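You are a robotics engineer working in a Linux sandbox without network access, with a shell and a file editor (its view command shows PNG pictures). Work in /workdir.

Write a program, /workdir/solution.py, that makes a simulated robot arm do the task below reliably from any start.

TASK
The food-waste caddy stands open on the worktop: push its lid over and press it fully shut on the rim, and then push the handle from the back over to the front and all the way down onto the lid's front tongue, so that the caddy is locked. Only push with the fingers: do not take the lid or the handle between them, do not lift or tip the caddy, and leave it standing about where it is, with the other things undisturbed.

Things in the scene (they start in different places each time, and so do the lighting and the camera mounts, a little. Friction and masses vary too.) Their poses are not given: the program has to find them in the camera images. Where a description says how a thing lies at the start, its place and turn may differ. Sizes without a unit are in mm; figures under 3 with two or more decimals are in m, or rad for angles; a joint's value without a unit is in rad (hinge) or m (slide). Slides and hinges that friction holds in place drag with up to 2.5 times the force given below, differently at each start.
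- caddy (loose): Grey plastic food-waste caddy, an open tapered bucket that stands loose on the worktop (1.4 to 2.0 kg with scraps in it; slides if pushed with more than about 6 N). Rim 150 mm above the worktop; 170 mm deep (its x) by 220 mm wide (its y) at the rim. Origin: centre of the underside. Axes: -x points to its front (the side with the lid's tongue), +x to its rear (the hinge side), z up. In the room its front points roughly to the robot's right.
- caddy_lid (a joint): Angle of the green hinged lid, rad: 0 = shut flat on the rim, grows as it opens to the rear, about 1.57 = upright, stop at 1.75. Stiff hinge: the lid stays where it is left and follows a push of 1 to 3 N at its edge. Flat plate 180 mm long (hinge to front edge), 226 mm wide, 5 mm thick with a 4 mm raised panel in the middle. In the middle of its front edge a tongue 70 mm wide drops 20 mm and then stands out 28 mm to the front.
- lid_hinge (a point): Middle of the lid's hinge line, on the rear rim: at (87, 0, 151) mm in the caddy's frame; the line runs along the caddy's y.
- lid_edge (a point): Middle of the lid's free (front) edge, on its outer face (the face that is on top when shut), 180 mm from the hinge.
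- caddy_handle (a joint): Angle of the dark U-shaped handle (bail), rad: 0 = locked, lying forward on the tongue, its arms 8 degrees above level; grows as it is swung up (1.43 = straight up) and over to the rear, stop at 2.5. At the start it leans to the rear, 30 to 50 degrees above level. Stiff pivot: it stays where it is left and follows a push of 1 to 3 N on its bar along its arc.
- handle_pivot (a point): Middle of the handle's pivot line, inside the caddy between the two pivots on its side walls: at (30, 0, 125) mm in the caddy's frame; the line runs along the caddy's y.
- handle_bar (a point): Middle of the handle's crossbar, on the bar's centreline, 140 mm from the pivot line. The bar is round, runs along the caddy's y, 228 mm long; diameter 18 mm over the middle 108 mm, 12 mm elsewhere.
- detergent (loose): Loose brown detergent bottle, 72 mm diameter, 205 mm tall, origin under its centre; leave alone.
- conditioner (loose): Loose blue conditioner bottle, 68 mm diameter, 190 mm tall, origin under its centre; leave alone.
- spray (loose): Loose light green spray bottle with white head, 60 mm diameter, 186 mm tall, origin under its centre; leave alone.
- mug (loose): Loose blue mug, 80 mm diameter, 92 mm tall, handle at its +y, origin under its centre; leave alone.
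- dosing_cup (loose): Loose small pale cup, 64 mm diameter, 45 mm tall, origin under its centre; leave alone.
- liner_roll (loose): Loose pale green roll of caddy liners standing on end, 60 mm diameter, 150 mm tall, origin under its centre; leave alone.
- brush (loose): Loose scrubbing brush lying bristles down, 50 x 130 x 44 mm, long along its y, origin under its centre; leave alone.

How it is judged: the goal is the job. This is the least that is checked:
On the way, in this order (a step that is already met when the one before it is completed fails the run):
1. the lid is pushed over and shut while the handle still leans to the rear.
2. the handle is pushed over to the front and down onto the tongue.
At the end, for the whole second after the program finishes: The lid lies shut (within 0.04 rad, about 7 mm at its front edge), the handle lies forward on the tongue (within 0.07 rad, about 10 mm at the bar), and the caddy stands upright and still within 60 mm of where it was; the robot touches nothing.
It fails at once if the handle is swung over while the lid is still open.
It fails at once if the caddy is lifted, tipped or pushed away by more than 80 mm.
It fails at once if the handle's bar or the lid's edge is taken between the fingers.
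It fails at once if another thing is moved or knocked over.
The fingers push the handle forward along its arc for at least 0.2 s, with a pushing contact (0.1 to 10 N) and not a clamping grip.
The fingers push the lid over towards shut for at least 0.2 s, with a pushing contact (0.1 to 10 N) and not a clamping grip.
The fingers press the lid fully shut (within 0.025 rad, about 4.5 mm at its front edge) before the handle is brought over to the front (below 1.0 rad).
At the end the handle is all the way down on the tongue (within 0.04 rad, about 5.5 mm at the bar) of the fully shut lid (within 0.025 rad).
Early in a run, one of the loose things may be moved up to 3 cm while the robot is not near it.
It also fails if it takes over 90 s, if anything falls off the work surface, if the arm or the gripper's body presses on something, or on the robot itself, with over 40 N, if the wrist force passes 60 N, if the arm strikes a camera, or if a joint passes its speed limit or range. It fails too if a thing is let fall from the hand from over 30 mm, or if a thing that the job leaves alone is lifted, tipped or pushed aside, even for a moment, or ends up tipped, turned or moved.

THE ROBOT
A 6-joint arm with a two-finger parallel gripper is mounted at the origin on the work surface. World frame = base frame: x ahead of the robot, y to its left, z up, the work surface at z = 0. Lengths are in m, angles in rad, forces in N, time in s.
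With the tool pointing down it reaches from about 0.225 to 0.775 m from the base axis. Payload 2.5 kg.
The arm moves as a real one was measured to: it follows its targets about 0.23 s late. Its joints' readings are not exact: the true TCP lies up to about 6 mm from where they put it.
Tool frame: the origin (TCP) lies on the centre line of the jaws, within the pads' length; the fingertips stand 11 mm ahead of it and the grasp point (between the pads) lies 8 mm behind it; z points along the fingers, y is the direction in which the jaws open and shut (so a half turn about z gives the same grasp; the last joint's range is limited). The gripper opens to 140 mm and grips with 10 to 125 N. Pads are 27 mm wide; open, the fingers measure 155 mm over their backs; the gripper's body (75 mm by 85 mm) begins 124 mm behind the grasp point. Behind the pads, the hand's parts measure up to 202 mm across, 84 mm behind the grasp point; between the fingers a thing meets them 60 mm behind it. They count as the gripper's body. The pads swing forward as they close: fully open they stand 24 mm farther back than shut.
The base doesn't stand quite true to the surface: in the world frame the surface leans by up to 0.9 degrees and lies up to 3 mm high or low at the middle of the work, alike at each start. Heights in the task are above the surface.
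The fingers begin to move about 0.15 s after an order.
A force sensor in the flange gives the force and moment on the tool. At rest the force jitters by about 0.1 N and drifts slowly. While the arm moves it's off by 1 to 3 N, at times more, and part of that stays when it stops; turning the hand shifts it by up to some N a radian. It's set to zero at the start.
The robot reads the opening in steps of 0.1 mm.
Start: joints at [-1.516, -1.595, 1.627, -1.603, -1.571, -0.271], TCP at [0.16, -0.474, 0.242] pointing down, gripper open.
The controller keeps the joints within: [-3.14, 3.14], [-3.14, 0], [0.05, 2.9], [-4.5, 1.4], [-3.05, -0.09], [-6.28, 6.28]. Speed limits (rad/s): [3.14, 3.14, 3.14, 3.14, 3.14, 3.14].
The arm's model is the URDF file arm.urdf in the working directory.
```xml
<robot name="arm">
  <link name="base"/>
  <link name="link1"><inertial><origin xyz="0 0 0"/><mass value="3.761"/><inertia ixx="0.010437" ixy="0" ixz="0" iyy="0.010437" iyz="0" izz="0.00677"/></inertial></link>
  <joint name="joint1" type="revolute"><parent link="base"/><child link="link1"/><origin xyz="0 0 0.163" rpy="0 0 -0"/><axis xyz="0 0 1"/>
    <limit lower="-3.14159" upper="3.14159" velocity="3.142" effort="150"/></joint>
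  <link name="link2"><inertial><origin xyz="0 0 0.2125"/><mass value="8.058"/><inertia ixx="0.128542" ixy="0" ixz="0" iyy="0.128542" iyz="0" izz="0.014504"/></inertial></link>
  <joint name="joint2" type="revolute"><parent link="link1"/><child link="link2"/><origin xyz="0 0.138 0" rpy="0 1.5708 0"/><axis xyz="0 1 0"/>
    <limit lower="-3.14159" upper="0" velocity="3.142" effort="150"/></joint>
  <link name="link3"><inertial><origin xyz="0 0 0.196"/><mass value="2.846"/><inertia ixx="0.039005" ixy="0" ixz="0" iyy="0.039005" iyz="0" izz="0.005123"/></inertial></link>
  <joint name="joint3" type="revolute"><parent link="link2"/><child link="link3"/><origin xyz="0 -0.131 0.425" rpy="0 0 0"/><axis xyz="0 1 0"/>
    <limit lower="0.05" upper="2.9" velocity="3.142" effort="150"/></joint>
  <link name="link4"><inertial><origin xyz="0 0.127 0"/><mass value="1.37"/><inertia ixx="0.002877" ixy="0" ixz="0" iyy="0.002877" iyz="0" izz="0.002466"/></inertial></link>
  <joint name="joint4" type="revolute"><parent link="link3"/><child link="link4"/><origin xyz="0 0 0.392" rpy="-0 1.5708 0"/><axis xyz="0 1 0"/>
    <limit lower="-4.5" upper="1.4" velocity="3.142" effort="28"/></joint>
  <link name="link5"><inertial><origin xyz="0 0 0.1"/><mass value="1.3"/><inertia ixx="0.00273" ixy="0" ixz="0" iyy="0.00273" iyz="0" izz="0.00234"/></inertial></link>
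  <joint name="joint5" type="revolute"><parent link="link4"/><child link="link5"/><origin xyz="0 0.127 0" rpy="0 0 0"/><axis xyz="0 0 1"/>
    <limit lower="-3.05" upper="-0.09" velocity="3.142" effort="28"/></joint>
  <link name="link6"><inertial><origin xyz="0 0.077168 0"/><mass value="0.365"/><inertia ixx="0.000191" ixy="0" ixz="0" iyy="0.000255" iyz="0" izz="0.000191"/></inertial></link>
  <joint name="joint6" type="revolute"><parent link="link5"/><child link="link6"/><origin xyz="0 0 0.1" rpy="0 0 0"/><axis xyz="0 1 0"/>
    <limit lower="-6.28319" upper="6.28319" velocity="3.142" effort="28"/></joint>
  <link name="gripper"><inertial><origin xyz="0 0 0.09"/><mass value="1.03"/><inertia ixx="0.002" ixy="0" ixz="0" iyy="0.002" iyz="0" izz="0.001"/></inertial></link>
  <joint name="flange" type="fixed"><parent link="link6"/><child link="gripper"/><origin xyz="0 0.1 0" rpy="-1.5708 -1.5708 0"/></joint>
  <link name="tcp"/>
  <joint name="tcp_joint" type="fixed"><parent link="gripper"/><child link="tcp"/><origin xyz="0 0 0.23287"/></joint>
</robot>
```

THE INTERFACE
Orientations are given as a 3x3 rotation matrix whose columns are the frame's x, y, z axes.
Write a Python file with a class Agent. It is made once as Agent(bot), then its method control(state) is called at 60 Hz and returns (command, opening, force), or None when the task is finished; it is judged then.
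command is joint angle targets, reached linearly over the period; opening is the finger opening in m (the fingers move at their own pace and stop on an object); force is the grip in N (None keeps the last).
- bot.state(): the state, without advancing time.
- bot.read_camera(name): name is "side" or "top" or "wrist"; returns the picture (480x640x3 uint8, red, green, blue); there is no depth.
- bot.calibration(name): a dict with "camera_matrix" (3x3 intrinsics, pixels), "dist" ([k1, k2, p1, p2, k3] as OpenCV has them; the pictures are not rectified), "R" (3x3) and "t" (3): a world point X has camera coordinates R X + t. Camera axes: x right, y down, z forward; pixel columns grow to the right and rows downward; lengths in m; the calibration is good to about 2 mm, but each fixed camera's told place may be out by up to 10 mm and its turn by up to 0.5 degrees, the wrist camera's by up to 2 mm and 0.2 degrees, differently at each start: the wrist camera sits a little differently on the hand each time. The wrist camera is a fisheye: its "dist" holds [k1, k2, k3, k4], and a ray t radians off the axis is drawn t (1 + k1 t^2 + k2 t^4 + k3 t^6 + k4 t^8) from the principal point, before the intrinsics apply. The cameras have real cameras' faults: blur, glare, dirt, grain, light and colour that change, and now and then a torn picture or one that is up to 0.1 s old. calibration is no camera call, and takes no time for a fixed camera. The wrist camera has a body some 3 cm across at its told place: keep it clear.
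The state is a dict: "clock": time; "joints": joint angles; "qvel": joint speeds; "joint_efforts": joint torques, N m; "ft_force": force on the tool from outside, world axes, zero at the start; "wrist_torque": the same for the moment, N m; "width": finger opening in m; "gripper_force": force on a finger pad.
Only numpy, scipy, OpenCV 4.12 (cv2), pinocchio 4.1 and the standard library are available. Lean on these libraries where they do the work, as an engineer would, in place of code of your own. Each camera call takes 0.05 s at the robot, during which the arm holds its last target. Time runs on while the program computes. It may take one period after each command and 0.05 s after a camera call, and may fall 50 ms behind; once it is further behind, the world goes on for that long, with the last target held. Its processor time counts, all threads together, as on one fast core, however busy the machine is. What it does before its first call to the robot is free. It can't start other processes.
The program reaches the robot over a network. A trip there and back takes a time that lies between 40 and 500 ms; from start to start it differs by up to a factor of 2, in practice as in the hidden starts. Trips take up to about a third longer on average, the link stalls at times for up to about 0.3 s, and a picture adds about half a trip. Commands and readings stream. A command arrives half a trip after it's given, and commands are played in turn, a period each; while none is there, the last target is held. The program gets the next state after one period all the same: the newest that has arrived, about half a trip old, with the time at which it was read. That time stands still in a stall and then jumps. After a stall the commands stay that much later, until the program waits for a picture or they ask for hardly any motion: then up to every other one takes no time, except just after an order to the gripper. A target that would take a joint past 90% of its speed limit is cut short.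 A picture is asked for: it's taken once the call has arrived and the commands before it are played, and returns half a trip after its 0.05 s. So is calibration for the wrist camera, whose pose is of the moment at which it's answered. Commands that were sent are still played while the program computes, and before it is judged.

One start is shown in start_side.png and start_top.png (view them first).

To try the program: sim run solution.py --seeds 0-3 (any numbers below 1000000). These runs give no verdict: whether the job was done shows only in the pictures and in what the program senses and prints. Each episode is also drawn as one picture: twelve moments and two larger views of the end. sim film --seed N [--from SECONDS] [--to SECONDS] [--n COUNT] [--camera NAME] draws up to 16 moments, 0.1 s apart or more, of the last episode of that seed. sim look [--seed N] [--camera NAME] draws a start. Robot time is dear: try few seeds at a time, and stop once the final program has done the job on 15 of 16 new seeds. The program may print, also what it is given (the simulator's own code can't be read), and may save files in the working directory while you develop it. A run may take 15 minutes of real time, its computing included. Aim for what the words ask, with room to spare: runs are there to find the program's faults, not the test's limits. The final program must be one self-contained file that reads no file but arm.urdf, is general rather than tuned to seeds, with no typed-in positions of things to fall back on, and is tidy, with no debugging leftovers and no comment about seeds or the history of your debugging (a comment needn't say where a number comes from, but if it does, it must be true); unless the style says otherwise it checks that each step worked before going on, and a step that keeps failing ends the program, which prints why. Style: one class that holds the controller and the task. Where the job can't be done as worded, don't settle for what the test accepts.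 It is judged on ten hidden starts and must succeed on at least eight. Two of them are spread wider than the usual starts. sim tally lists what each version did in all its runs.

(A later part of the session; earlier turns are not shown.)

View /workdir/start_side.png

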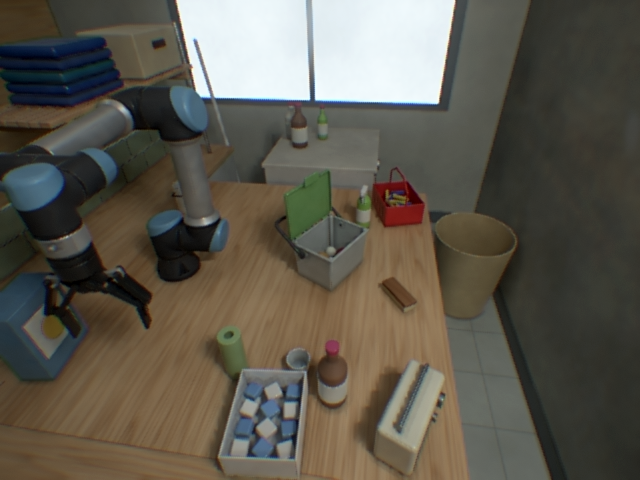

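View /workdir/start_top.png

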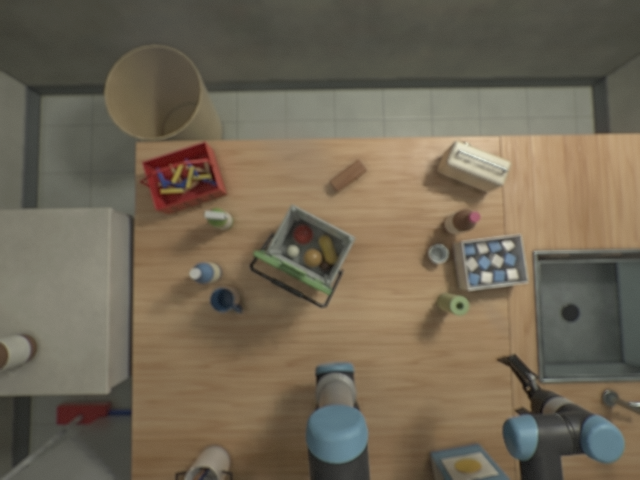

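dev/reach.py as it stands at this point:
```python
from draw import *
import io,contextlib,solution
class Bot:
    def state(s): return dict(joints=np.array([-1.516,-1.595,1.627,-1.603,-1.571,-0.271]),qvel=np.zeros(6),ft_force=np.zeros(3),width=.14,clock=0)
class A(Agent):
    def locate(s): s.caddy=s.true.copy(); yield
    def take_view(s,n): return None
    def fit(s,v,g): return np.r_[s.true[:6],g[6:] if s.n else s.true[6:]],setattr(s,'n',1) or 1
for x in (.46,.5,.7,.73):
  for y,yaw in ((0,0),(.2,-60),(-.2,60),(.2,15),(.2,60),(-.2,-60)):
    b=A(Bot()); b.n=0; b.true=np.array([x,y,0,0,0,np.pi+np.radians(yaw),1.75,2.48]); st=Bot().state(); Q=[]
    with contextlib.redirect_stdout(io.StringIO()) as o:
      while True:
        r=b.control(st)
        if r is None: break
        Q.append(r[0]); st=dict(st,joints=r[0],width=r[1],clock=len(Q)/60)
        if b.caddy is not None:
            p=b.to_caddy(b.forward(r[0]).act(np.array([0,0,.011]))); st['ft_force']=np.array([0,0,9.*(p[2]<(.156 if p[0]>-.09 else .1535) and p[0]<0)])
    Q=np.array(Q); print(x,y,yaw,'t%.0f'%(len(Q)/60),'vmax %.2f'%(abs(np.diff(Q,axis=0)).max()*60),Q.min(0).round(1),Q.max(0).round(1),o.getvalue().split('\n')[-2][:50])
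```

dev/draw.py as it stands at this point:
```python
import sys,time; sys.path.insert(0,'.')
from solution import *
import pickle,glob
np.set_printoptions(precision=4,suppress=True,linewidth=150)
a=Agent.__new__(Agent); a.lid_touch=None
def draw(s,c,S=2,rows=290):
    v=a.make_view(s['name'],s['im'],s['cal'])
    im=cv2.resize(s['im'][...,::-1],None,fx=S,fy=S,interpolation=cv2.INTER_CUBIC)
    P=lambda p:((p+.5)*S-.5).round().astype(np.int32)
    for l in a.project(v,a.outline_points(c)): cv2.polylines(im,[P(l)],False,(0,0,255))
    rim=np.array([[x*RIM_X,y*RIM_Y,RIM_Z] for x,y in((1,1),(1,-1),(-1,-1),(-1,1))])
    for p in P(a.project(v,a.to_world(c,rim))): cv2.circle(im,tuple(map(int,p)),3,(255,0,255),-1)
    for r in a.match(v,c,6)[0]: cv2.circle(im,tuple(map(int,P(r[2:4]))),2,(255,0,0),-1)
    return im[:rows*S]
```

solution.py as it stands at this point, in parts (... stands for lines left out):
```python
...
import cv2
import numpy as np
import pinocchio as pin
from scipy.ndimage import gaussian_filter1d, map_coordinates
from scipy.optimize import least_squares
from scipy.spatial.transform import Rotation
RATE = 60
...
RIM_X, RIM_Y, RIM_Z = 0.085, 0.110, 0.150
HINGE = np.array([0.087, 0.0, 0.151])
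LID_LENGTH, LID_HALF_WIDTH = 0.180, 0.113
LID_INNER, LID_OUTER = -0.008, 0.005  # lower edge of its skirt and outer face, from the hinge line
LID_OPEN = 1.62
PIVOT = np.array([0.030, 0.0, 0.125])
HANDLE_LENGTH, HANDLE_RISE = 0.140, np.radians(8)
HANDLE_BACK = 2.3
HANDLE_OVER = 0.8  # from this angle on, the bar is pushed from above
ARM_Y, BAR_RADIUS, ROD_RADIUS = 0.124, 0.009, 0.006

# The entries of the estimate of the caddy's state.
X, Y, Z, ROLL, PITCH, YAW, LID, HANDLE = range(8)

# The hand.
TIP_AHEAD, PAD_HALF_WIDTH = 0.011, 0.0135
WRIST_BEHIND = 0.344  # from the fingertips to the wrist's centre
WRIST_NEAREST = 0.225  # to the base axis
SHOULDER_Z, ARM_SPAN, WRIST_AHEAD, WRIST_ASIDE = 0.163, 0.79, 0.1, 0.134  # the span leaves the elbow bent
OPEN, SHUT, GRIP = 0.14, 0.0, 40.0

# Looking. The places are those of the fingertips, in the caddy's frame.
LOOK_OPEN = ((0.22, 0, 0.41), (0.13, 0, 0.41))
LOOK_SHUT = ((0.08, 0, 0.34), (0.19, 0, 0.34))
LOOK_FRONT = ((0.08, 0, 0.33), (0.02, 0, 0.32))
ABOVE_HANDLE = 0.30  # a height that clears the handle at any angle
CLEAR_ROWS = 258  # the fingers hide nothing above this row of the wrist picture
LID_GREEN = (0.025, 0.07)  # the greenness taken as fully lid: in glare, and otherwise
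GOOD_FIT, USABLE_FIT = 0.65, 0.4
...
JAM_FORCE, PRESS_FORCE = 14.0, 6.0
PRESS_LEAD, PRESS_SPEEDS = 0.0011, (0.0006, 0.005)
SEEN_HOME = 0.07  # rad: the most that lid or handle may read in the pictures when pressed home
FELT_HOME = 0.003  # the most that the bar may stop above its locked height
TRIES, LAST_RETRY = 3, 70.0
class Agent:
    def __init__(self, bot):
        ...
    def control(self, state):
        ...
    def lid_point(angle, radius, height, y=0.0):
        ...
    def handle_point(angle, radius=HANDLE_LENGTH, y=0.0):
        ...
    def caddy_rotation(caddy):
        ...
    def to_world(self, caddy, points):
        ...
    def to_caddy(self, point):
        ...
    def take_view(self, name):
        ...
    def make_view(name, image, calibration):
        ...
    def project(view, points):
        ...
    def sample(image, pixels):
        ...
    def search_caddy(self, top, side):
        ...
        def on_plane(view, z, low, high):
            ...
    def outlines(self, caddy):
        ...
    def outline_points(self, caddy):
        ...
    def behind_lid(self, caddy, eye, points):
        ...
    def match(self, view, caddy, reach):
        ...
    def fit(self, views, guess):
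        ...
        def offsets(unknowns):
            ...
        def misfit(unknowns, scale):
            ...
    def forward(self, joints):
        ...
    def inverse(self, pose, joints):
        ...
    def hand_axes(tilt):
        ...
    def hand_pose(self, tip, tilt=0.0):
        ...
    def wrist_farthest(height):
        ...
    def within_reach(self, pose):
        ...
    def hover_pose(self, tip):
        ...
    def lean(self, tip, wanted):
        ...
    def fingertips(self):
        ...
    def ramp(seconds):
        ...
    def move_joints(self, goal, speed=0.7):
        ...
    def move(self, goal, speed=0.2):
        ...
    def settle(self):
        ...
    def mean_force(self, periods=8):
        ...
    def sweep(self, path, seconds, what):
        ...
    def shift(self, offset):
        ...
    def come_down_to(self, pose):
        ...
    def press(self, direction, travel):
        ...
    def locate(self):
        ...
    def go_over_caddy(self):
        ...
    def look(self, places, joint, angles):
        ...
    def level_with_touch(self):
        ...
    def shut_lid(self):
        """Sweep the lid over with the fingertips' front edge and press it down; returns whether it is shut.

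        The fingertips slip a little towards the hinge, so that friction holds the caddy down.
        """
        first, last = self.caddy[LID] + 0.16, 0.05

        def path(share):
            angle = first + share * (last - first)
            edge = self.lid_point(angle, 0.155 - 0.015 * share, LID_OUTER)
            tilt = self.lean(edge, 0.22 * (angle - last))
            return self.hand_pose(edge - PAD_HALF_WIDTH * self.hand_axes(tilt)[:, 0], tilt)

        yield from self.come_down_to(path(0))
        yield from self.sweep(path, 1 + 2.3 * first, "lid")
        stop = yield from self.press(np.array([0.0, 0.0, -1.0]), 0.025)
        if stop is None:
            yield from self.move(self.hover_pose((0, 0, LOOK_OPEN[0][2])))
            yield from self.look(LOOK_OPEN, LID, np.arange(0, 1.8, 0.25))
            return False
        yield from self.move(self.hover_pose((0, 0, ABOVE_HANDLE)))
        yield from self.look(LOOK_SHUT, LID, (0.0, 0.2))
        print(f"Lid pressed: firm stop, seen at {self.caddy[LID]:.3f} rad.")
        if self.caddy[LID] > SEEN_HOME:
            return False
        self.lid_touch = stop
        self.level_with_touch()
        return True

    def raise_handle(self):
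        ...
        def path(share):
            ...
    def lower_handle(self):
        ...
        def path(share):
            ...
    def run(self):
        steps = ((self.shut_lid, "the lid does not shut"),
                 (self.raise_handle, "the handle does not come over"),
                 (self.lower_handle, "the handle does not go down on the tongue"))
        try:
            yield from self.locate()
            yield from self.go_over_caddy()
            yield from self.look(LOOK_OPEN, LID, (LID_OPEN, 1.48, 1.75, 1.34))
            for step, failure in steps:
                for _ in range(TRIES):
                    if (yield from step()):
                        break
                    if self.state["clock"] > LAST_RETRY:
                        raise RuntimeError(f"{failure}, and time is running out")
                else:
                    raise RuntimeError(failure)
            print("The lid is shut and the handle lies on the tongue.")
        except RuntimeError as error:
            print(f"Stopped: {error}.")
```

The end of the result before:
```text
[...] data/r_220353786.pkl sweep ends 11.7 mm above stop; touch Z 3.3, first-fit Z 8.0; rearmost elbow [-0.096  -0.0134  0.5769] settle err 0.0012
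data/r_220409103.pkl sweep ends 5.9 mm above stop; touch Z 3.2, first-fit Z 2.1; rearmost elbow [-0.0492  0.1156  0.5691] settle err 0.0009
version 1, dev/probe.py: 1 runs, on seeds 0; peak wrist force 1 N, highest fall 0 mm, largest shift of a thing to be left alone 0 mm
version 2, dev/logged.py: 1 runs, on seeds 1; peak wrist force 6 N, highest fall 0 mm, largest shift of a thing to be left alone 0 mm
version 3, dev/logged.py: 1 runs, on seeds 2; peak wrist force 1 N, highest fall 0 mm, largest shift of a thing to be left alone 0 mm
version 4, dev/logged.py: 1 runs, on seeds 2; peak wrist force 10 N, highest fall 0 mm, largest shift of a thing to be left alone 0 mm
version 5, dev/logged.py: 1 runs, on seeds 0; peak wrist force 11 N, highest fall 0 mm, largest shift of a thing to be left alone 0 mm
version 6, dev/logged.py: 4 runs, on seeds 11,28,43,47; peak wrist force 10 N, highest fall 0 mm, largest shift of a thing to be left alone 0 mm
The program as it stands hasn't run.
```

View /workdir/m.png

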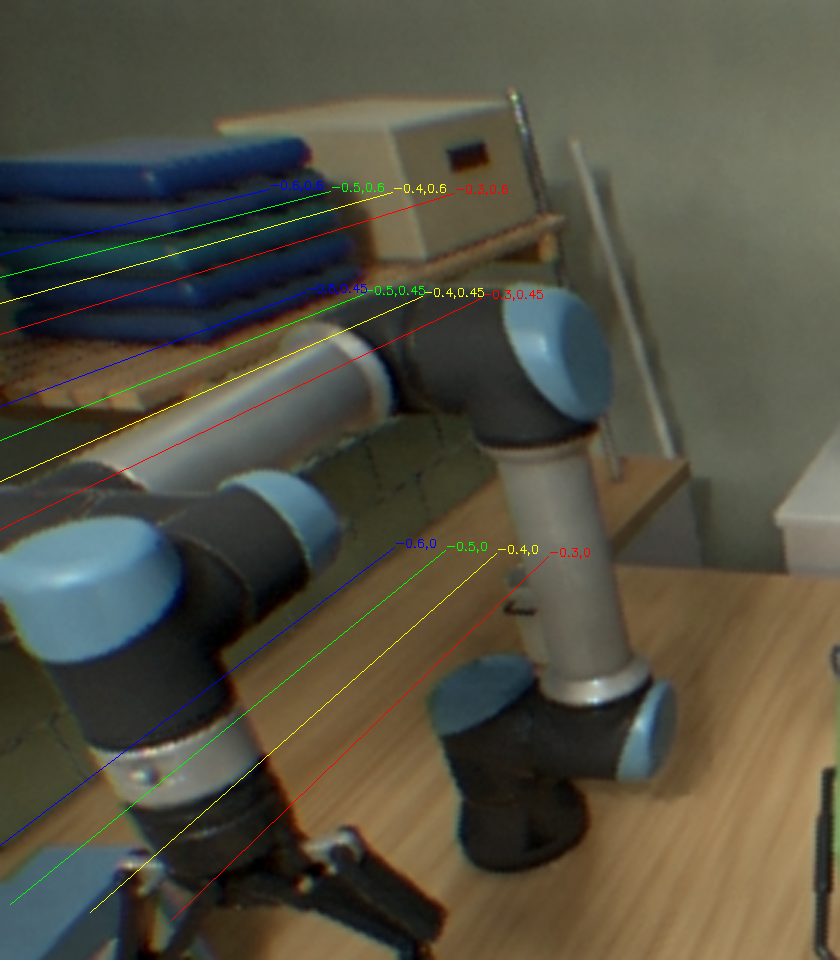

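```bash
cd /workdir; python3 - <<'EOF'
s=open('solution.py').read()
def rep(a,b):
    global s
    assert a in s,a
    s=s.replace(a,b)
rep("WRIST_NEAREST = 0.225  # to the base axis","WRIST_NEAREST = 0.265  # to the base axis; any nearer, and the elbow swings far back")
rep("first, last = self.caddy[LID] + 0.16, 0.05","first, last = self.caddy[LID] + 0.16, 0.085")
rep("-1.0]), 0.025)","-1.0]), 0.03)")
rep("""            for step, failure in steps:""","""            start = self.caddy[:2].copy()
            for step, failure in steps:""")
rep("""            print("The lid is shut and the handle lies on the tongue.")""","""            moved = np.linalg.norm(self.caddy[:2] - start)
            print(f"The caddy is shut and locked, and is seen {1000 * moved:.0f} mm from where it stood.")""")
open('solution.py','w').write(s)
EOF
python3 dev/reach.py | cut -c1-130; cat solution.py; awk 'length>120' solution.py
```

```text
0.46 0 0 t39 vmax 0.91 [-1.5 -2.3  1.1 -1.9 -1.6 -0.6] [-0.2 -1.4  2.3 -1.  -1.4 -0.2] The caddy is shut and locked, and is seen 0
0.46 0.2 -60 t42 vmax 0.91 [-1.5 -1.6  1.  -1.8 -2.  -0.3] [ 0.8 -1.4  1.8 -1.1 -1.6  1.9] The caddy is shut and locked, and is se
0.46 -0.2 60 t42 vmax 0.91 [-1.5 -1.6  0.9 -1.8 -1.6 -2.4] [-0.5 -1.4  1.8 -0.8 -1.2 -0.3] The caddy is shut and locked, and is se
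0.46 0.2 15 t40 vmax 0.91 [-1.5 -2.3  1.1 -2.  -1.6 -0.3] [ 0.2 -1.3  2.3 -1.  -1.5 -0.1] The caddy is shut and locked, and is see
0.46 0.2 60 t41 vmax 0.91 [-1.5 -2.1  1.1 -1.8 -1.6 -1.8] [ 0.3 -1.3  2.3 -1.1 -1.1 -0.3] The caddy is shut and locked, and is see
0.46 -0.2 -60 t40 vmax 0.91 [-1.5 -2.1  1.1 -2.2 -1.9 -0.3] [-0.2 -1.3  2.3 -1.1 -1.6  0.8] The caddy is shut and locked, and is s
0.5 0 0 t40 vmax 0.91 [-1.5 -2.3  1.1 -2.  -1.6 -0.5] [-0.2 -1.3  2.3 -1.  -1.4 -0.2] The caddy is shut and locked, and is seen 0 
0.5 0.2 -60 t42 vmax 0.91 [-1.5 -1.6  0.9 -1.8 -2.  -0.3] [ 0.7 -1.3  1.7 -1.1 -1.6  1.8] The caddy is shut and locked, and is see
0.5 -0.2 60 t41 vmax 0.91 [-1.5 -1.6  0.8 -1.8 -1.6 -2.3] [-0.4 -1.3  1.7 -0.9 -1.2 -0.3] The caddy is shut and locked, and is see
0.5 0.2 15 t41 vmax 0.91 [-1.5 -2.2  1.1 -2.  -1.6 -0.3] [ 0.2 -1.2  2.3 -1.1 -1.5 -0.1] The caddy is shut and locked, and is seen
0.5 0.2 60 t41 vmax 0.91 [-1.5 -2.   1.1 -1.8 -1.6 -1.7] [ 0.3 -1.3  2.2 -1.1 -1.1 -0.3] The caddy is shut and locked, and is seen
0.5 -0.2 -60 t41 vmax 0.91 [-1.5 -2.   1.1 -2.2 -1.9 -0.3] [-0.1 -1.3  2.3 -1.1 -1.6  0.9] The caddy is shut and locked, and is se
0.7 0 0 t41 vmax 0.93 [-1.5 -1.9  0.5 -2.4 -1.6 -0.3] [-0.2 -0.7  2.2 -1.1 -1.4 -0.2] The caddy is shut and locked, and is seen 0 
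0.7 0.2 -60 t42 vmax 0.91 [-1.5 -1.6  0.5 -1.7 -2.  -0.3] [ 0.6 -0.9  1.6 -1.  -1.6  1.6] The caddy is shut and locked, and is see
0.7 -0.2 60 t41 vmax 0.91 [-1.5 -1.6  0.4 -1.6 -1.6 -2. ] [-0.3 -0.9  1.6 -0.8 -1.2 -0.3] The caddy is shut and locked, and is see
0.7 0.2 15 t41 vmax 1.02 [-1.5 -1.8  0.4 -2.5 -1.6 -0.3] [ 0.1 -0.6  2.2 -1.1 -1.4 -0.1] The caddy is shut and locked, and is seen
0.7 0.2 60 t41 vmax 0.91 [-1.5 -1.6  0.5 -2.  -1.6 -1.4] [ 0.2 -0.7  1.8 -1.  -1.1 -0.3] The caddy is shut and locked, and is seen
0.7 -0.2 -60 t41 vmax 0.91 [-1.5 -1.6  0.5 -2.3 -1.9 -0.3] [-0.1 -0.7  1.8 -1.  -1.6  0.9] The caddy is shut and locked, and is se
0.73 0 0 t41 vmax 1.02 [-1.5 -1.8  0.4 -2.4 -1.6 -0.3] [-0.2 -0.6  2.2 -1.1 -1.4 -0.2] The caddy is shut and locked, and is seen 0
0.73 0.2 -60 t42 vmax 0.91 [-1.5 -1.6  0.5 -1.7 -2.  -0.3] [ 0.5 -0.8  1.6 -1.  -1.6  1.6] The caddy is shut and locked, and is se
0.73 -0.2 60 t41 vmax 0.91 [-1.5 -1.6  0.4 -1.6 -1.6 -2. ] [-0.3 -0.8  1.6 -0.8 -1.1 -0.3] The caddy is shut and locked, and is se
0.73 0.2 15 t41 vmax 1.14 [-1.5 -1.8  0.5 -2.5 -1.6 -0.3] [ 0.1 -0.7  2.1 -1.  -1.4 -0.2] The caddy is shut and locked, and is see
0.73 0.2 60 t40 vmax 0.91 [-1.5 -1.6  0.4 -2.  -1.6 -1.4] [ 0.2 -0.7  1.7 -1.  -1.1 -0.3] The caddy is shut and locked, and is see
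0.73 -0.2 -60 t40 vmax 0.91 [-1.5 -1.6  0.5 -2.2 -1.9 -0.3] [-0.1 -0.7  1.7 -1.  -1.6  0.9] The caddy is shut and locked, and is s
"""Shut the food-waste caddy's lid and lock it with its handle, pushing with closed fingers.

The fixed cameras find the caddy roughly; a model of its lid and handle is then fitted to wrist
pictures. Lid and handle are each swept along their arc and pressed home under force control.
Points in the caddy's frame have x to the rear and z up; lengths are in m.
"""
import cv2
import numpy as np
import pinocchio as pin
from scipy.ndimage import gaussian_filter1d, map_coordinates
from scipy.optimize import least_squares
from scipy.spatial.transform import Rotation

RATE = 60

# The caddy.
RIM_X, RIM_Y, RIM_Z = 0.085, 0.110, 0.150
HINGE = np.array([0.087, 0.0, 0.151])
LID_LENGTH, LID_HALF_WIDTH = 0.180, 0.113
LID_INNER, LID_OUTER = -0.008, 0.005  # lower edge of its skirt and outer face, from the hinge line
LID_OPEN = 1.62
PIVOT = np.array([0.030, 0.0, 0.125])
HANDLE_LENGTH, HANDLE_RISE = 0.140, np.radians(8)
HANDLE_BACK = 2.3
HANDLE_OVER = 0.8  # from this angle on, the bar is pushed from above
ARM_Y, BAR_RADIUS, ROD_RADIUS = 0.124, 0.009, 0.006

# The entries of the estimate of the caddy's state.
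X, Y, Z, ROLL, PITCH, YAW, LID, HANDLE = range(8)

# The hand.
TIP_AHEAD, PAD_HALF_WIDTH = 0.011, 0.0135
WRIST_BEHIND = 0.344  # from the fingertips to the wrist's centre
WRIST_NEAREST = 0.265  # to the base axis; any nearer, and the elbow swings far back
SHOULDER_Z, ARM_SPAN, WRIST_AHEAD, WRIST_ASIDE = 0.163, 0.79, 0.1, 0.134  # the span leaves the elbow bent
OPEN, SHUT, GRIP = 0.14, 0.0, 40.0

# Looking. The places are those of the fingertips, in the caddy's frame.
LOOK_OPEN = ((0.22, 0, 0.41), (0.13, 0, 0.41))
LOOK_SHUT = ((0.08, 0, 0.34), (0.19, 0, 0.34))
LOOK_FRONT = ((0.08, 0, 0.33), (0.02, 0, 0.32))
ABOVE_HANDLE = 0.30  # a height that clears the handle at any angle
CLEAR_ROWS = 258  # the fingers hide nothing above this row of the wrist picture
LID_GREEN = (0.025, 0.07)  # the greenness taken as fully lid: in glare, and otherwise
GOOD_FIT, USABLE_FIT = 0.65, 0.4

# Pushing and checking.
JAM_FORCE, PRESS_FORCE = 14.0, 6.0
PRESS_LEAD, PRESS_SPEEDS = 0.0011, (0.0006, 0.005)
SEEN_HOME = 0.07  # rad: the most that lid or handle may read in the pictures when pressed home
FELT_HOME = 0.003  # the most that the bar may stop above its locked height
TRIES, LAST_RETRY = 3, 70.0


class Agent:
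    def __init__(self, bot):
        self.model = pin.buildModelFromUrdf("arm.urdf")
        self.data = self.model.createData()
        self.tcp = self.model.getFrameId("tcp")
        self.bot = bot
        self.state = bot.state()
        self.target = np.array(self.state["joints"], float)
        self.opening = OPEN
        self.caddy = None
        self.lid_touch = None  # the world point at which the fingertips felt the shut lid
        self.script = self.run()

    def control(self, state):
        self.state = state
        try:
            next(self.script)
        except StopIteration:
            return None
        return self.target.copy(), self.opening, GRIP

    # ---------------------------------------------------------------- geometry

    @staticmethod
    def lid_point(angle, radius, height, y=0.0):
        """A point of the lid in the caddy's frame: `radius` along it, `height` out of its face."""
        c, s = np.cos(angle), np.sin(angle)
        parts = np.broadcast_arrays(height * s - radius * c, y, radius * s + height * c)
        return HINGE + np.stack(parts, -1)

    @staticmethod
    def handle_point(angle, radius=HANDLE_LENGTH, y=0.0):
        """A point in the plane of the handle, in the caddy's frame."""
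        rise = angle + HANDLE_RISE
        parts = np.broadcast_arrays(-radius * np.cos(rise), y, radius * np.sin(rise))
        return PIVOT + np.stack(parts, -1)

    @staticmethod
    def caddy_rotation(caddy):
        return Rotation.from_euler("ZYX", caddy[[YAW, PITCH, ROLL]]).as_matrix()

    def to_world(self, caddy, points):
        return points @ self.caddy_rotation(caddy).T + caddy[:3]

    def to_caddy(self, point):
        return (point - self.caddy[:3]) @ self.caddy_rotation(self.caddy)

    # ------------------------------------------------------------------ vision

    def take_view(self, name):
        image = self.bot.read_camera(name)
        return self.make_view(name, image, self.bot.calibration(name))

    @staticmethod
    def make_view(name, image, calibration):
        """A calibration together with the picture's greenness and log brightness."""
        view = {key: np.asarray(calibration[key], float) for key in ("camera_matrix", "dist", "R", "t")}
        red, green, blue = cv2.split(cv2.GaussianBlur(image.astype(np.float32), (0, 0), 1.0))
        view["green"] = (green - np.maximum(red, blue)) / (green + 20)
        view["light"] = np.log((red + green + blue) / 3 + 10)
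        view["fisheye"] = name == "wrist"
        return view

    @staticmethod
    def project(view, points):
        local = (points.reshape(-1, 3) @ view["R"].T + view["t"])[:, None]
        lens = cv2.fisheye if view["fisheye"] else cv2
        pixels = lens.projectPoints(local, np.zeros(3), np.zeros(3), view["camera_matrix"], view["dist"])[0]
        return pixels.reshape(points.shape[:-1] + (2,))

    @staticmethod
    def sample(image, pixels):
        return map_coordinates(image, [pixels[..., 1], pixels[..., 0]], order=1, mode="nearest")

    def search_caddy(self, top, side):
        """Slide a template of the green lid and the grey rim over the arm's reach, at every turn.

        Returns the best estimate and how green its lid is, from 0 to 1.
        """
        cell, half = 0.008, 22
        grid = np.stack(np.meshgrid(np.arange(0.1, 0.95, cell), np.arange(-0.6, 0.6, cell), indexing="ij"), -1)

        def on_plane(view, z, low, high):
            image = cv2.GaussianBlur(np.clip((view["green"] - low) / (high - low), 0, 1), (0, 0), 1.5)
            return self.sample(image, self.project(view, np.dstack([grid, np.full(grid.shape[:2], z)])))

        layers = []  # a map of the worktop at one height, template points on it, and their weights
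        across = np.linspace(-0.1, 0.1, 15)
        for radius in (0.03, 0.09, 0.15):
            points = self.lid_point(LID_OPEN, radius, 0.0, np.r_[across, -0.135, 0.135])
            green = on_plane(top, points[0, 2], 0.0, 0.1) + on_plane(side, points[0, 2], 0.0, 0.1)
            layers.append((green, points, np.r_[np.ones(15), -2, -2] / 90))
        grey = on_plane(top, RIM_Z, -0.15, 0.0)
        along = np.linspace(-0.07, 0.05, 9)
        for margin, weight in ((-0.012, 1.0), (0.018, -1.0)):
            points = [(-RIM_X - margin, y, RIM_Z) for y in across]
            points += [(x, sign * (RIM_Y + margin), RIM_Z) for x in along for sign in (-1, 1)]
            layers.append((grey, np.array(points), np.full(len(points), weight / len(points))))

        best = (-np.inf, None, 0.0)
        for yaw in np.radians(np.arange(-180, 180, 5)):
            turn = Rotation.from_euler("z", yaw).as_matrix()
            scores = []
            for plane, points, weights in layers:
                kernel = np.zeros((2 * half + 1,) * 2, np.float32)
                cells = np.rint((points @ turn.T)[:, :2] / cell).astype(int) + half
                np.add.at(kernel, tuple(cells.T), weights)
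                scores.append(cv2.filter2D(plane, -1, kernel, borderType=cv2.BORDER_CONSTANT))
            total = sum(scores)
            peak = np.unravel_index(total.argmax(), total.shape)
            if total[peak] > best[0]:
                caddy = np.array([*grid[peak], 0, 0, 0, yaw, LID_OPEN, HANDLE_BACK])
                best = (total[peak], caddy, sum(score[peak] for score in scores[:3]))
        return best[1:]

    def outlines(self, caddy):
        """The model's straight features as (kind, start, end), in the caddy's frame.

        The lid's edges come in pairs, of the inner and the outer face.
        """
        length, half, tongue = LID_LENGTH, LID_HALF_WIDTH, 0.045
        edges = [((0.02, half), (length, half)), ((length, half), (length, tongue)),
                 ((length, -tongue), (length, -half)), ((length, -half), (0.02, -half))]
        lines = [("lid", *(self.lid_point(caddy[LID], r, height, y) for r, y in edge))
                 for edge in edges for height in (LID_INNER, LID_OUTER)]
        lines += [("lid", *self.lid_point(caddy[LID], 0.0, height, np.array([-half, half])))
                  for height in (0.0, LID_OUTER)]
        rods = [("bar", (HANDLE_LENGTH, -0.05), (HANDLE_LENGTH, 0.05))]
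        for sign in (-1, 1):
            rods += [("rod", (HANDLE_LENGTH, sign * 0.06), (HANDLE_LENGTH, sign * 0.105)),
                     ("rod", (0.015, sign * ARM_Y), (0.12, sign * ARM_Y))]
        lines += [(kind, *(self.handle_point(caddy[HANDLE], r, y) for r, y in ends)) for kind, *ends in rods]
        return lines

    def outline_points(self, caddy):
        """World points along every feature, as an array of features x points x 3."""
        share = np.linspace(0.05, 0.95, 12)[:, None]
        return self.to_world(caddy, np.array([a + share * (b - a) for _, a, b in self.outlines(caddy)]))

    def behind_lid(self, caddy, eye, points):
        """Which world points the lid hides from the eye."""
        axes = self.caddy_rotation(caddy) @ Rotation.from_euler("y", caddy[LID]).as_matrix()
        hinge = self.to_world(caddy, HINGE)
        eye, points = (eye - hinge) @ axes, (points - hinge) @ axes
        hit = eye + (points - eye) * (eye[2] / (eye[2] - points[:, 2]))[:, None]
        return ((eye[2] * points[:, 2] < 0) & (np.abs(hit[:, 1]) < LID_HALF_WIDTH + 0.004)
                & (hit[:, 0] < 0.008) & (hit[:, 0] > -LID_LENGTH - 0.004))

    def match(self, view, caddy, reach):
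        """Look up to `reach` pixels across each visible feature for the lid's edge or the dark handle.

        Returns rows of (feature, point, pixel x, y, normal x, y) and the points tried per feature.
        """
        world = self.outline_points(caddy)
        pixels = self.project(view, world)
        eye = -view["R"].T @ view["t"]
        lid_middle = self.project(view, self.to_world(caddy, self.lid_point(caddy[LID], LID_LENGTH / 2, 0.0)))
        steps = np.arange(-reach - 20, reach + 21)
        window = np.where(np.abs(steps) <= reach, 1 - 0.5 * (steps / reach) ** 2, 0)
        rows, tried = [], np.zeros(len(world), int)
        for index, (kind, _, _) in enumerate(self.outlines(caddy)):
            at = pixels[index]
            along = np.gradient(at, axis=0)
            if np.linalg.norm(at[-1] - at[0]) < 15:
                continue
            along /= np.linalg.norm(along, axis=1, keepdims=True)
            normal = along[:, ::-1] * [1, -1]
            seen = (at > 8).all(1) & (at < [632, CLEAR_ROWS]).all(1)
            if kind == "lid":
                normal *= np.sign(np.sum((at - lid_middle) * normal))
                if np.sum((at - pixels[index ^ 1]) * normal) < 0:  # its twin forms the silhouette
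                    continue
            else:
                seen &= ~self.behind_lid(caddy, eye, world[index])
            scan = (at[:, None, None] + steps[:, None, None] * normal[:, None, None]
                    + np.array([-2, 0, 2])[:, None] * along[:, None, None])
            if kind == "lid":
                profile = self.sample(view["green"], scan).mean(2)
                level = np.clip(profile.max(1, keepdims=True), *LID_GREEN)
                response = -gaussian_filter1d(np.clip(profile / level, 0, 1), 1.5, order=1)
                least = 0.06
            else:
                radius = BAR_RADIUS if kind == "bar" else ROD_RADIUS
                width = view["camera_matrix"][0, 0] * radius / np.linalg.norm(world[index].mean(0) - eye)
                slope = gaussian_filter1d(self.sample(view["light"], scan).mean(2), 1.5, order=1)
                shift = int(round(width))
                rise, fall = np.roll(slope, -shift, 1), -np.roll(slope, shift, 1)
< truncated lines 266-301 >
.../ spread])

        unknowns = prior
        for reach in (36, 24, 12, 6, 4):
            matches = [self.match(view, unknowns, reach) for view in views]
            unknowns = least_squares(misfit, unknowns, x_scale=spread, max_nfev=8, args=(max(1.5, reach / 4),)).x
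        features = np.concatenate([rows[:, 0] for rows, _ in matches]).astype(int)
        found = np.bincount(features[np.abs(offsets(unknowns)) < 2.5], minlength=len(is_lid))
        tried = sum(count for _, count in matches)
        return unknowns[:-1], min(found[part].sum() / max(20, tried[part].sum()) for part in (is_lid, ~is_lid))

    # ------------------------------------------------------------------ motion

    def forward(self, joints):
        pin.framesForwardKinematics(self.model, self.data, np.asarray(joints, float))
        return self.data.oMf[self.tcp].copy()

    def inverse(self, pose, joints):
        """The joint angles near `joints` that put the TCP at `pose`."""
        for _ in range(60):
            error = pin.log(self.forward(joints).actInv(pose)).vector
            if np.linalg.norm(error) < 1e-6:
                if (joints > self.model.lowerPositionLimit).all() and (joints < self.model.upperPositionLimit).all():
                    return joints
                break
            jacobian = pin.computeFrameJacobian(self.model, self.data, joints, self.tcp)
            step = np.linalg.solve(jacobian.T @ jacobian + 1e-5 * np.eye(6), jacobian.T @ error)
            joints = joints + step * min(1.0, 0.3 / np.abs(step).max())
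        raise RuntimeError(f"the arm cannot reach {pose.translation.round(3)}")

    @staticmethod
    def hand_axes(tilt):
        """The tool's axes in the caddy's frame: camera to the front, hand leaning `tilt` to the rear."""
        return Rotation.from_euler("y", tilt).as_matrix() @ np.diag([-1.0, 1.0, -1.0])

    def hand_pose(self, tip, tilt=0.0):
        """The TCP's pose with the middle of the shut fingertips at `tip` in the caddy's frame."""
        axes = self.caddy_rotation(self.caddy) @ self.hand_axes(tilt)
        return pin.SE3(axes, self.to_world(self.caddy, np.asarray(tip)) - TIP_AHEAD * axes[:, 2])

    @staticmethod
    def wrist_farthest(height):
        """How far from the base axis the wrist's centre may go at this height."""
        return np.hypot(np.sqrt(ARM_SPAN ** 2 - (height - SHOULDER_Z) ** 2) + WRIST_AHEAD, WRIST_ASIDE)

    def within_reach(self, pose):
        """A pose in free space, drawn towards the base if the arm would have to stretch for it."""
        wrist = pose.act(np.array([0, 0, TIP_AHEAD - WRIST_BEHIND]))
        excess = max(0.0, 1 - self.wrist_farthest(wrist[2]) / np.linalg.norm(wrist[:2]))
        return pin.SE3(pose.rotation, pose.translation - excess * wrist * [1, 1, 0])

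    def hover_pose(self, tip):
        return self.within_reach(self.hand_pose(tip))

    def lean(self, tip, wanted):
        """The hand's lean nearest to `wanted` that keeps the wrist within its range."""
        place = self.to_world(self.caddy, tip)
        distance = np.linalg.norm(place[:2])
        inwards = max(0.3, -self.caddy_rotation(self.caddy)[:2, 0] @ place[:2] / distance)
        limits = np.array([WRIST_NEAREST, self.wrist_farthest(place[2] + WRIST_BEHIND)])
        most, least = np.arcsin(np.clip((distance - limits) / (WRIST_BEHIND * inwards), 0, 0.5))
        return np.clip(wanted, least, most)

    def fingertips(self):
        """The world point at which the readings put the middle of the shut fingertips."""
        return self.forward(self.state["joints"]).act(np.array([0, 0, TIP_AHEAD]))

    @staticmethod
    def ramp(seconds):
        """One share per period, running smoothly from 0 to 1."""
        time = np.linspace(0, 1, max(2, int(seconds * RATE)) + 1)[1:]
        return time ** 2 * (3 - 2 * time)

    def move_joints(self, goal, speed=0.7):
        start = self.target
        for share in self.ramp(0.5 + np.abs(goal - start).max() / speed):
            self.target = start + share * (goal - start)
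            yield

    def move(self, goal, speed=0.2):
        """Move the TCP in a straight line."""
        start = self.forward(self.target)
        turn = pin.log3(start.rotation.T @ goal.rotation)
        shift = goal.translation - start.translation
        for share in self.ramp(0.35 + max(np.linalg.norm(shift) / speed, np.linalg.norm(turn) / 0.6)):
            pose = pin.SE3(start.rotation @ pin.exp3(share * turn), start.translation + share * shift)
            self.target = self.inverse(pose, self.target)
            yield

    def settle(self):
        """Hold until the readings show the arm at rest at its target and the fingers in place."""
        for _ in range(3 * RATE):
            yield
            arrived = np.abs(self.state["joints"] - self.target).max() < 0.0015
            still = np.abs(self.state["qvel"]).max() < 0.006
            if arrived and still and abs(self.state["width"] - self.opening) < 0.004:
                return

    def mean_force(self, periods=8):
        forces = []
        for _ in range(periods):
            yield
            forces.append(self.state["ft_force"])
        return np.mean(forces, 0)

    def sweep(self, path, seconds, what):
        """Follow path(0..1), a pose of the TCP, and back off and give up if the force grows too large."""
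        rest = yield from self.mean_force(4)
        passed = []
        for share in self.ramp(seconds):
            self.target = self.inverse(path(share), self.target)
            passed.append(self.target)
            yield
            if np.linalg.norm(self.state["ft_force"] - rest) > JAM_FORCE:
                yield from self.move_joints(passed[max(0, len(passed) - RATE)])
                raise RuntimeError(f"the {what} jams")

    def shift(self, offset):
        """Move the hand by an offset given in the caddy's axes."""
        pose = self.forward(self.target)
        pose.translation += self.caddy_rotation(self.caddy) @ offset
        yield from self.move(self.within_reach(pose))

    def come_down_to(self, pose):
        """Shut the fingers, travel level to above the pose and descend to it."""
        self.opening = SHUT
        above = pose.copy()
        above.translation[2] = self.forward(self.target).translation[2]
        yield from self.move(self.within_reach(above))
        yield from self.settle()
        yield from self.move(pose, 0.15)
        yield from self.settle()

    def press(self, direction, travel):
        """Creep along `direction` (caddy's axes) until the fingertips meet a firm stop, then lift off.

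        The target keeps only a little ahead of the readings, which bounds the force however late they come.
        Returns the world point of the stop, or None if there was none within `travel`.
        """
        yield from self.shift([0, 0, 0.002])
        yield from self.settle()
        rest = yield from self.mean_force()
        direction = self.caddy_rotation(self.caddy) @ direction
        start, origin = self.forward(self.target), self.fingertips()
        depth, stop = 0.0, None
        while depth < travel and stop is None:
            sunk = (self.fingertips() - origin) @ direction
            depth += np.clip(sunk + PRESS_LEAD - depth, *np.divide(PRESS_SPEEDS, RATE))
            self.target = self.inverse(pin.SE3(start.rotation, start.translation + depth * direction), self.target)
            yield
            if (rest - self.state["ft_force"]) @ direction > PRESS_FORCE:
                yield from self.mean_force(15)
                stop = self.fingertips()
        yield from self.shift([0, 0, 0.03])
        return stop

    # -------------------------------------------------------------------- task

    def locate(self):
        """Find the caddy roughly with the fixed cameras."""
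        for _ in range(TRIES):
            self.caddy, green = self.search_caddy(self.take_view("top"), self.take_view("side"))
            yield
            if green > 0.3:
                return
        raise RuntimeError("no open caddy is in sight")

    def go_over_caddy(self):
        """Rise above everything on the worktop and swing round to the first looking place."""
        start, goal = self.forward(self.target), self.hover_pose(LOOK_OPEN[0])
        start.translation[2] = goal.translation[2]
        yield from self.move(start, 0.3)
        swung = self.target.copy()
        swung[0] += np.arctan2(*goal.translation[1::-1]) - np.arctan2(*start.translation[1::-1])
        swung[5] -= pin.log3(goal.rotation @ self.forward(swung).rotation.T)[2]
        yield from self.move_joints(self.inverse(goal, swung))

    def look(self, places, joint, angles):
        """Update the estimate from wrist pictures, trying each of `angles` for a joint until the model fits."""
        for _ in range(TRIES):
            views = []
            for place in places:
                self.opening = OPEN
                yield from self.move(self.hover_pose(place))
                yield from self.settle()
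                views.append(self.take_view("wrist"))
            fits = []
            for angle in angles:
                guess = self.caddy.copy()
                guess[joint] = angle
                fits.append(self.fit(views, guess))
                if fits[-1][1] > GOOD_FIT:
                    break
            caddy, quality = max(fits, key=lambda fit: fit[1])
            if quality > USABLE_FIT:
                self.caddy = caddy
                self.level_with_touch()
                return
            places = places[::-1]
        raise RuntimeError("the wrist pictures do not show the caddy clearly")

    def level_with_touch(self):
        """Take the caddy's height from where the fingertips felt the shut lid, once they have."""
        if self.lid_touch is not None:
            self.caddy[Z] += self.to_caddy(self.lid_touch)[2] - HINGE[2] - LID_OUTER

    def shut_lid(self):
        """Sweep the lid over with the fingertips' front edge and press it down; returns whether it is shut.

        The fingertips slip a little towards the hinge, so that friction holds the caddy down.
        """
        first, last = self.caddy[LID] + 0.16, 0.085

        def path(share):
            angle = first + share * (last - first)
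            edge = self.lid_point(angle, 0.155 - 0.015 * share, LID_OUTER)
            tilt = self.lean(edge, 0.22 * (angle - last))
            return self.hand_pose(edge - PAD_HALF_WIDTH * self.hand_axes(tilt)[:, 0], tilt)

        yield from self.come_down_to(path(0))
        yield from self.sweep(path, 1 + 2.3 * first, "lid")
        stop = yield from self.press(np.array([0.0, 0.0, -1.0]), 0.03)
        if stop is None:
            yield from self.move(self.hover_pose((0, 0, LOOK_OPEN[0][2])))
            yield from self.look(LOOK_OPEN, LID, np.arange(0, 1.8, 0.25))
            return False
        yield from self.move(self.hover_pose((0, 0, ABOVE_HANDLE)))
        yield from self.look(LOOK_SHUT, LID, (0.0, 0.2))
        print(f"Lid pressed: firm stop, seen at {self.caddy[LID]:.3f} rad.")
        if self.caddy[LID] > SEEN_HOME:
            return False
        self.lid_touch = stop
        self.level_with_touch()
        return True

    def raise_handle(self):
        """Push the bar up and over the top with the front of the fingers; returns whether it is over.

        The fingers lean with the arc and slip the way the bar goes, so that friction helps it on.
        """
        first = self.caddy[HANDLE] + 0.08

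        def path(share):
            angle = first + share * (HANDLE_OVER - first)
            bar = self.handle_point(angle)
            tilt = self.lean(bar + [0.03, 0, 0], np.interp(angle, (1.2, 2.3), (0.0, 0.45)))
            overlap = 0.016 + 0.015 * (angle - 1.55) ** 2
            front, _, down = self.hand_axes(tilt).T
            return self.hand_pose(bar - (BAR_RADIUS + PAD_HALF_WIDTH) * front + overlap * down, tilt)

        behind = path(0)
        behind.translation += self.caddy_rotation(self.caddy) @ [0.018, 0, 0]
        yield from self.come_down_to(behind)
        yield from self.move(path(0), 0.05)
        yield from self.sweep(path, 1 + 2.3 * (first - HANDLE_OVER), "handle")
        yield from self.shift([0.012, 0, 0])
        yield from self.shift([0, 0, 0.08])
        yield from self.look(LOOK_FRONT, HANDLE, np.arange(HANDLE_OVER, 2.5, 0.3))
        return self.caddy[HANDLE] < HANDLE_OVER + 0.15

    def lower_handle(self):
        """Bring the bar down under the fingertips and press it home; returns whether it lies on the tongue.

        The fingertips end a little ahead of the bar, clear of the lid's edge.
        """
        first, last = max(0.0, self.caddy[HANDLE]) + 0.12, 0.05

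        def path(share):
            angle = first + share * (last - first)
            bar = self.handle_point(angle)
            tilt = self.lean(bar, 0.4 * (angle - last))
            front, _, down = self.hand_axes(tilt).T
            ahead = np.interp(angle, (0.0, HANDLE_OVER), (0.006, -0.001))
            return self.hand_pose(bar - BAR_RADIUS * down + ahead * front, tilt)

        yield from self.come_down_to(path(0))
        yield from self.sweep(path, 1 + 2.3 * first, "handle")
        stop = yield from self.press(np.array([-np.sin(HANDLE_RISE), 0.0, -np.cos(HANDLE_RISE)]), 0.018)
        gap = np.inf if stop is None else self.to_caddy(stop)[2] - self.handle_point(0.0)[2] - BAR_RADIUS
        yield from self.move(self.hover_pose((-0.06, 0, ABOVE_HANDLE)))
        yield from self.look(LOOK_FRONT, HANDLE, (0.0, 0.3, 0.6))
        print(f"Handle pressed: stop {1000 * gap:+.1f} mm from the locked height, seen at {self.caddy[HANDLE]:.3f} rad.")
        return gap < FELT_HOME and self.caddy[HANDLE] < SEEN_HOME

    def run(self):
        steps = ((self.shut_lid, "the lid does not shut"),
                 (self.raise_handle, "the handle does not come over"),
                 (self.lower_handle, "the handle does not go down on the tongue"))
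        try:
            yield from self.locate()
            yield from self.go_over_caddy()
            yield from self.look(LOOK_OPEN, LID, (LID_OPEN, 1.48, 1.75, 1.34))
            start = self.caddy[:2].copy()
            for step, failure in steps:
                for _ in range(TRIES):
                    if (yield from step()):
                        break
                    if self.state["clock"] > LAST_RETRY:
                        raise RuntimeError(f"{failure}, and time is running out")
                else:
                    raise RuntimeError(failure)
            moved = np.linalg.norm(self.caddy[:2] - start)
            print(f"The caddy is shut and locked, and is seen {1000 * moved:.0f} mm from where it stood.")
        except RuntimeError as error:
            print(f"Stopped: {error}.")
        print(f"Handle pressed: stop {1000 * gap:+.1f} mm from the locked height, seen at {self.caddy[HANDLE]:.3f} rad.")
```

```bash
cd /workdir; cat > dev/moved.py <<'EOF'
from draw import *
for f in sorted(glob.glob('data/r_*')):
    shots,log,fits=pickle.load(open(f,'rb')); g,c=fits[0][1:3]
    print(f,'coarse->fit mm',(1e3*(c-g)[:2]).round(),'deg %.1f'%np.degrees(c[5]-g[5]),[round(s['t'],1) for s in shots[:4]])
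EOF
python3 dev/moved.py; sim film --seed 28 --from 0 --to 7.5 --n 16 --camera top
```

```text
data/r_219456415.pkl coarse->fit mm [  9. -14.] deg -1.7 [0.0, 0.0, 4.6, 6.3]
data/r_219680918.pkl coarse->fit mm [-12.   1.] deg -1.3 [0.0, 0.0, 4.5, 6.3]
data/r_220022898.pkl coarse->fit mm [-5.  1.] deg 0.5 [0.0, 0.0, 5.1, 6.7]
data/r_220225131.pkl coarse->fit mm [ -2. -12.] deg 1.9 [0.0, 0.0, 4.6, 6.4]
data/r_220292104.pkl coarse->fit mm [12. -5.] deg 4.5 [0.0, 0.0, 5.5, 7.1]
data/r_220353786.pkl coarse->fit mm [6. 1.] deg 1.3 [0.0, 0.0, 4.8, 6.5]
data/r_220409103.pkl coarse->fit mm [ 4. -1.] deg -1.0 [0.0, 0.0, 4.1, 5.8]
picture: /workdir/pics/part_0_28.png
```

View /workdir/pics/part_0_28.png

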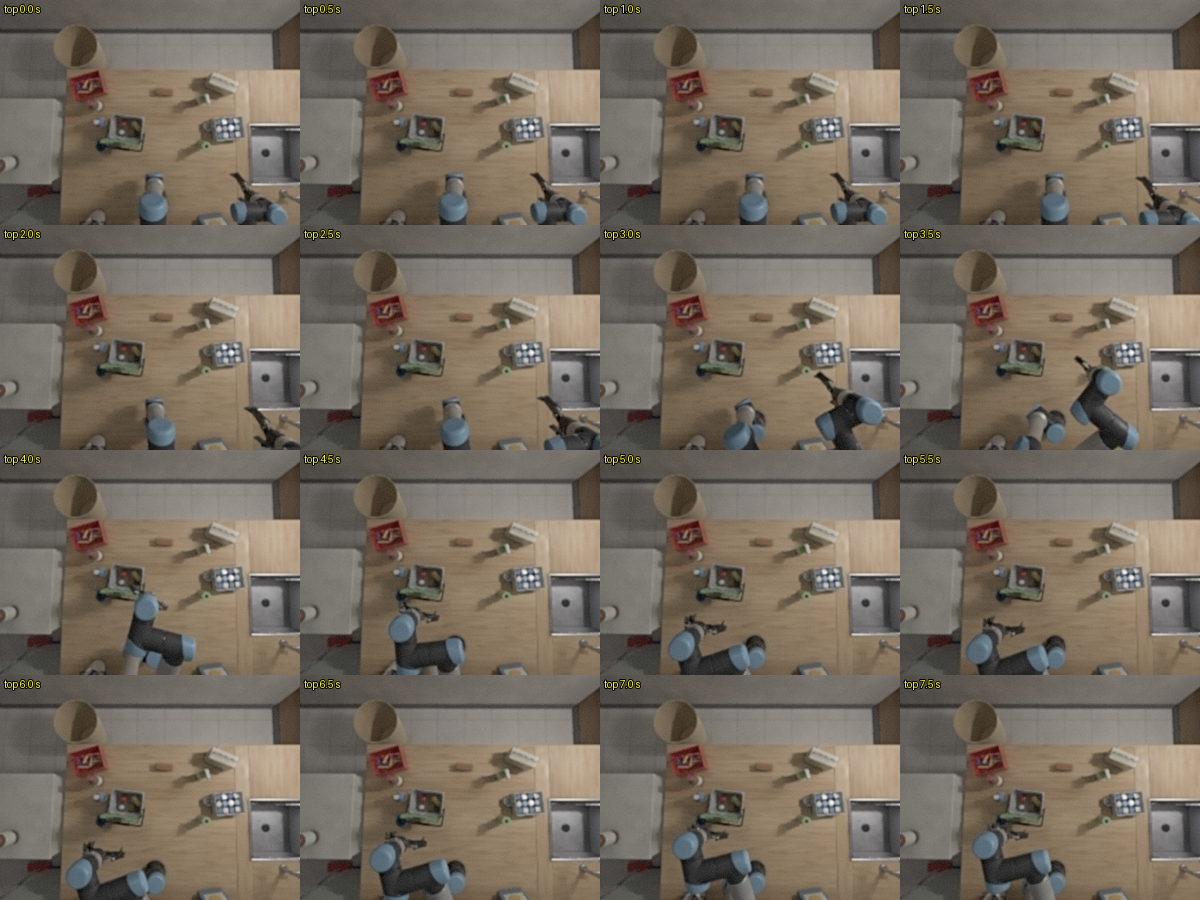

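```bash
cd /workdir; python3 - <<'EOF'
s=open('solution.py').read()
def rep(a,b):
    global s
    assert a in s,a
    s=s.replace(a,b)
rep('''            fits = []
            for angle in angles:
                guess = self.caddy.copy()
                guess[joint] = angle
                fits.append(self.fit(views, guess))
                if fits[-1][1] > GOOD_FIT:
                    break
            caddy, quality = max(fits, key=lambda fit: fit[1])
''','''            caddy, quality = self.best_fit(views, joint, angles)
''')
rep('''"""Update the estimate from wrist pictures, trying each of `angles` for a joint until the model fits."""''','''"""Update the estimate from wrist pictures taken at `places`; `angles` are guesses for one joint."""''')
rep('''    # ------------------------------------------------------------------ motion''','''    def best_fit(self, views, joint, angles):
        """Fit from each of `angles` for a joint, then also from shifted places, until a fit is good."""
        fits = []
        for shift, angle in product(FIT_SHIFTS, angles):
            guess = self.caddy.copy()
            guess[:2] = self.to_world(guess, np.array([*shift, 0.0]))[:2]
            guess[joint] = angle
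            fits.append(self.fit(views, guess))
            if fits[-1][1] > GOOD_FIT:
                break
        return max(fits, key=lambda fit: fit[1])

    # ------------------------------------------------------------------ motion''')
rep("import cv2\n","from itertools import product\n\nimport cv2\n")
rep("GOOD_FIT, USABLE_FIT = 0.65, 0.4","GOOD_FIT, USABLE_FIT = 0.62, 0.45\nFIT_SHIFTS = ((0, 0), (0.03, 0), (-0.03, 0), (0, 0.03), (0, -0.03))  # in case the caddy has been moved")
rep("self.caddy[LID] + 0.16,","self.caddy[LID] + 0.23,")
rep("(LID_OPEN, 1.48, 1.75, 1.34)","(LID_OPEN, 1.75, 1.45)")
rep('''print(f"Handle pressed: stop {1000 * gap:+.1f} mm from the locked height, seen at {self.caddy[HANDLE]:.3f} rad.")''','''print(f"Handle pressed: stop {1000 * gap:+.1f} mm from locked, seen at {self.caddy[HANDLE]:.3f} rad.")''')
open('solution.py','w').write(s)
EOF
cat > dev/stress2.py <<'EOF'
from draw import *
rng=np.random.default_rng(1)
for f in sorted(glob.glob('data/r_*'))[1:]:
    shots,log,fits=pickle.load(open(f,'rb')); seen=[]
    for ids,g,c,q,ar,k in fits:
        if ids in seen or len(seen)>1: continue
        seen.append(ids); V=[a.make_view('wrist',shots[i]['im'],shots[i]['cal']) for i in ids]; c,q=a.fit(V,g); res=[]
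        for n in range(8):
            th=n*np.pi/4+rng.uniform(0,.7); a.caddy=c.copy(); a.caddy[:2]+=(.042 if len(seen)==1 else .033)*np.array([np.cos(th),np.sin(th)]); a.caddy[5]+=rng.uniform(-.08,.08)
            if len(seen)==1: a.caddy[2]=0; a.caddy[7]=2.3
            t=time.process_time(); c2,q2=a.best_fit(V,LID,(1.62,1.75,1.45) if len(seen)==1 else (0,.2))
            res.append('%.0fmm q%.2f %.1fs'%(1e3*np.linalg.norm((c2-c)[:3]),q2,time.process_time()-t))
        print(len(seen),'q%.2f'%q,res)
EOF
python3 dev/stress2.py; python3 dev/reach.py | grep -c "shut and locked"
```

```text
1 q0.78 ['0mm q0.78 0.2s', '0mm q0.79 0.2s', '1mm q0.79 0.2s', '1mm q0.79 0.3s', '1mm q0.79 0.2s', '0mm q0.78 0.2s', '0mm q0.78 0.2s', '0mm q0.78 0.9s']
2 q0.85 ['0mm q0.85 0.2s', '0mm q0.85 0.2s', '0mm q0.85 0.2s', '0mm q0.85 0.2s', '0mm q0.85 0.2s', '0mm q0.85 0.2s', '0mm q0.85 0.2s', '0mm q0.85 0.2s']
1 q0.75 ['1mm q0.74 0.3s', '0mm q0.71 0.2s', '1mm q0.71 0.2s', '1mm q0.71 0.2s', '1mm q0.71 0.2s', '0mm q0.76 0.2s', '0mm q0.76 1.0s', '0mm q0.76 1.0s']
2 q0.79 ['0mm q0.79 0.2s', '0mm q0.79 0.2s', '0mm q0.79 0.2s', '0mm q0.79 0.3s', '0mm q0.79 0.2s', '0mm q0.79 0.2s', '0mm q0.79 0.2s', '0mm q0.79 0.3s']
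1 q0.74 ['0mm q0.73 0.2s', '0mm q0.73 0.2s', '0mm q0.74 0.5s', '0mm q0.75 0.2s', '0mm q0.75 0.2s', '0mm q0.75 0.2s', '1mm q0.78 0.5s', '0mm q0.74 1.2s']
2 q0.86 ['0mm q0.86 0.3s', '0mm q0.86 0.3s', '0mm q0.86 0.3s', '0mm q0.86 0.2s', '0mm q0.86 0.2s', '0mm q0.86 0.2s', '0mm q0.86 0.2s', '0mm q0.86 0.8s']
1 q0.74 ['1mm q0.78 0.9s', '1mm q0.79 0.2s', '0mm q0.74 0.2s', '1mm q0.74 0.2s', '1mm q0.75 0.2s', '1mm q0.72 0.2s', '1mm q0.81 0.2s', '1mm q0.78 1.4s']
2 q0.88 ['0mm q0.86 0.3s', '0mm q0.88 0.2s', '0mm q0.88 0.2s', '0mm q0.88 0.3s', '0mm q0.88 0.3s', '0mm q0.88 0.3s', '0mm q0.88 0.2s', '0mm q0.88 0.2s']
1 q0.90 ['0mm q0.89 0.3s', '0mm q0.89 0.3s', '0mm q0.90 0.8s', '0mm q0.90 0.2s', '0mm q0.90 0.2s', '0mm q0.90 0.9s', '0mm q0.90 0.9s', '0mm q0.90 1.0s']
2 q0.82 ['0mm q0.82 0.2s', '1mm q0.82 0.2s', '1mm q0.82 0.2s', '1mm q0.82 0.2s', '0mm q0.82 0.2s', '0mm q0.82 0.2s', '0mm q0.82 0.2s', '0mm q0.82 0.2s']
1 q0.66 ['1mm q0.65 0.4s', '0mm q0.65 0.2s', '0mm q0.64 0.2s', '0mm q0.65 0.2s', '2mm q0.65 0.9s', '0mm q0.65 0.3s', '0mm q0.64 0.4s', '0mm q0.65 0.3s']
2 q0.84 ['0mm q0.84 0.3s', '0mm q0.84 0.2s', '0mm q0.84 0.2s', '0mm q0.84 0.3s', '0mm q0.84 0.3s', '0mm q0.84 0.2s', '0mm q0.84 0.2s', '0mm q0.84 0.3s']
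24
```

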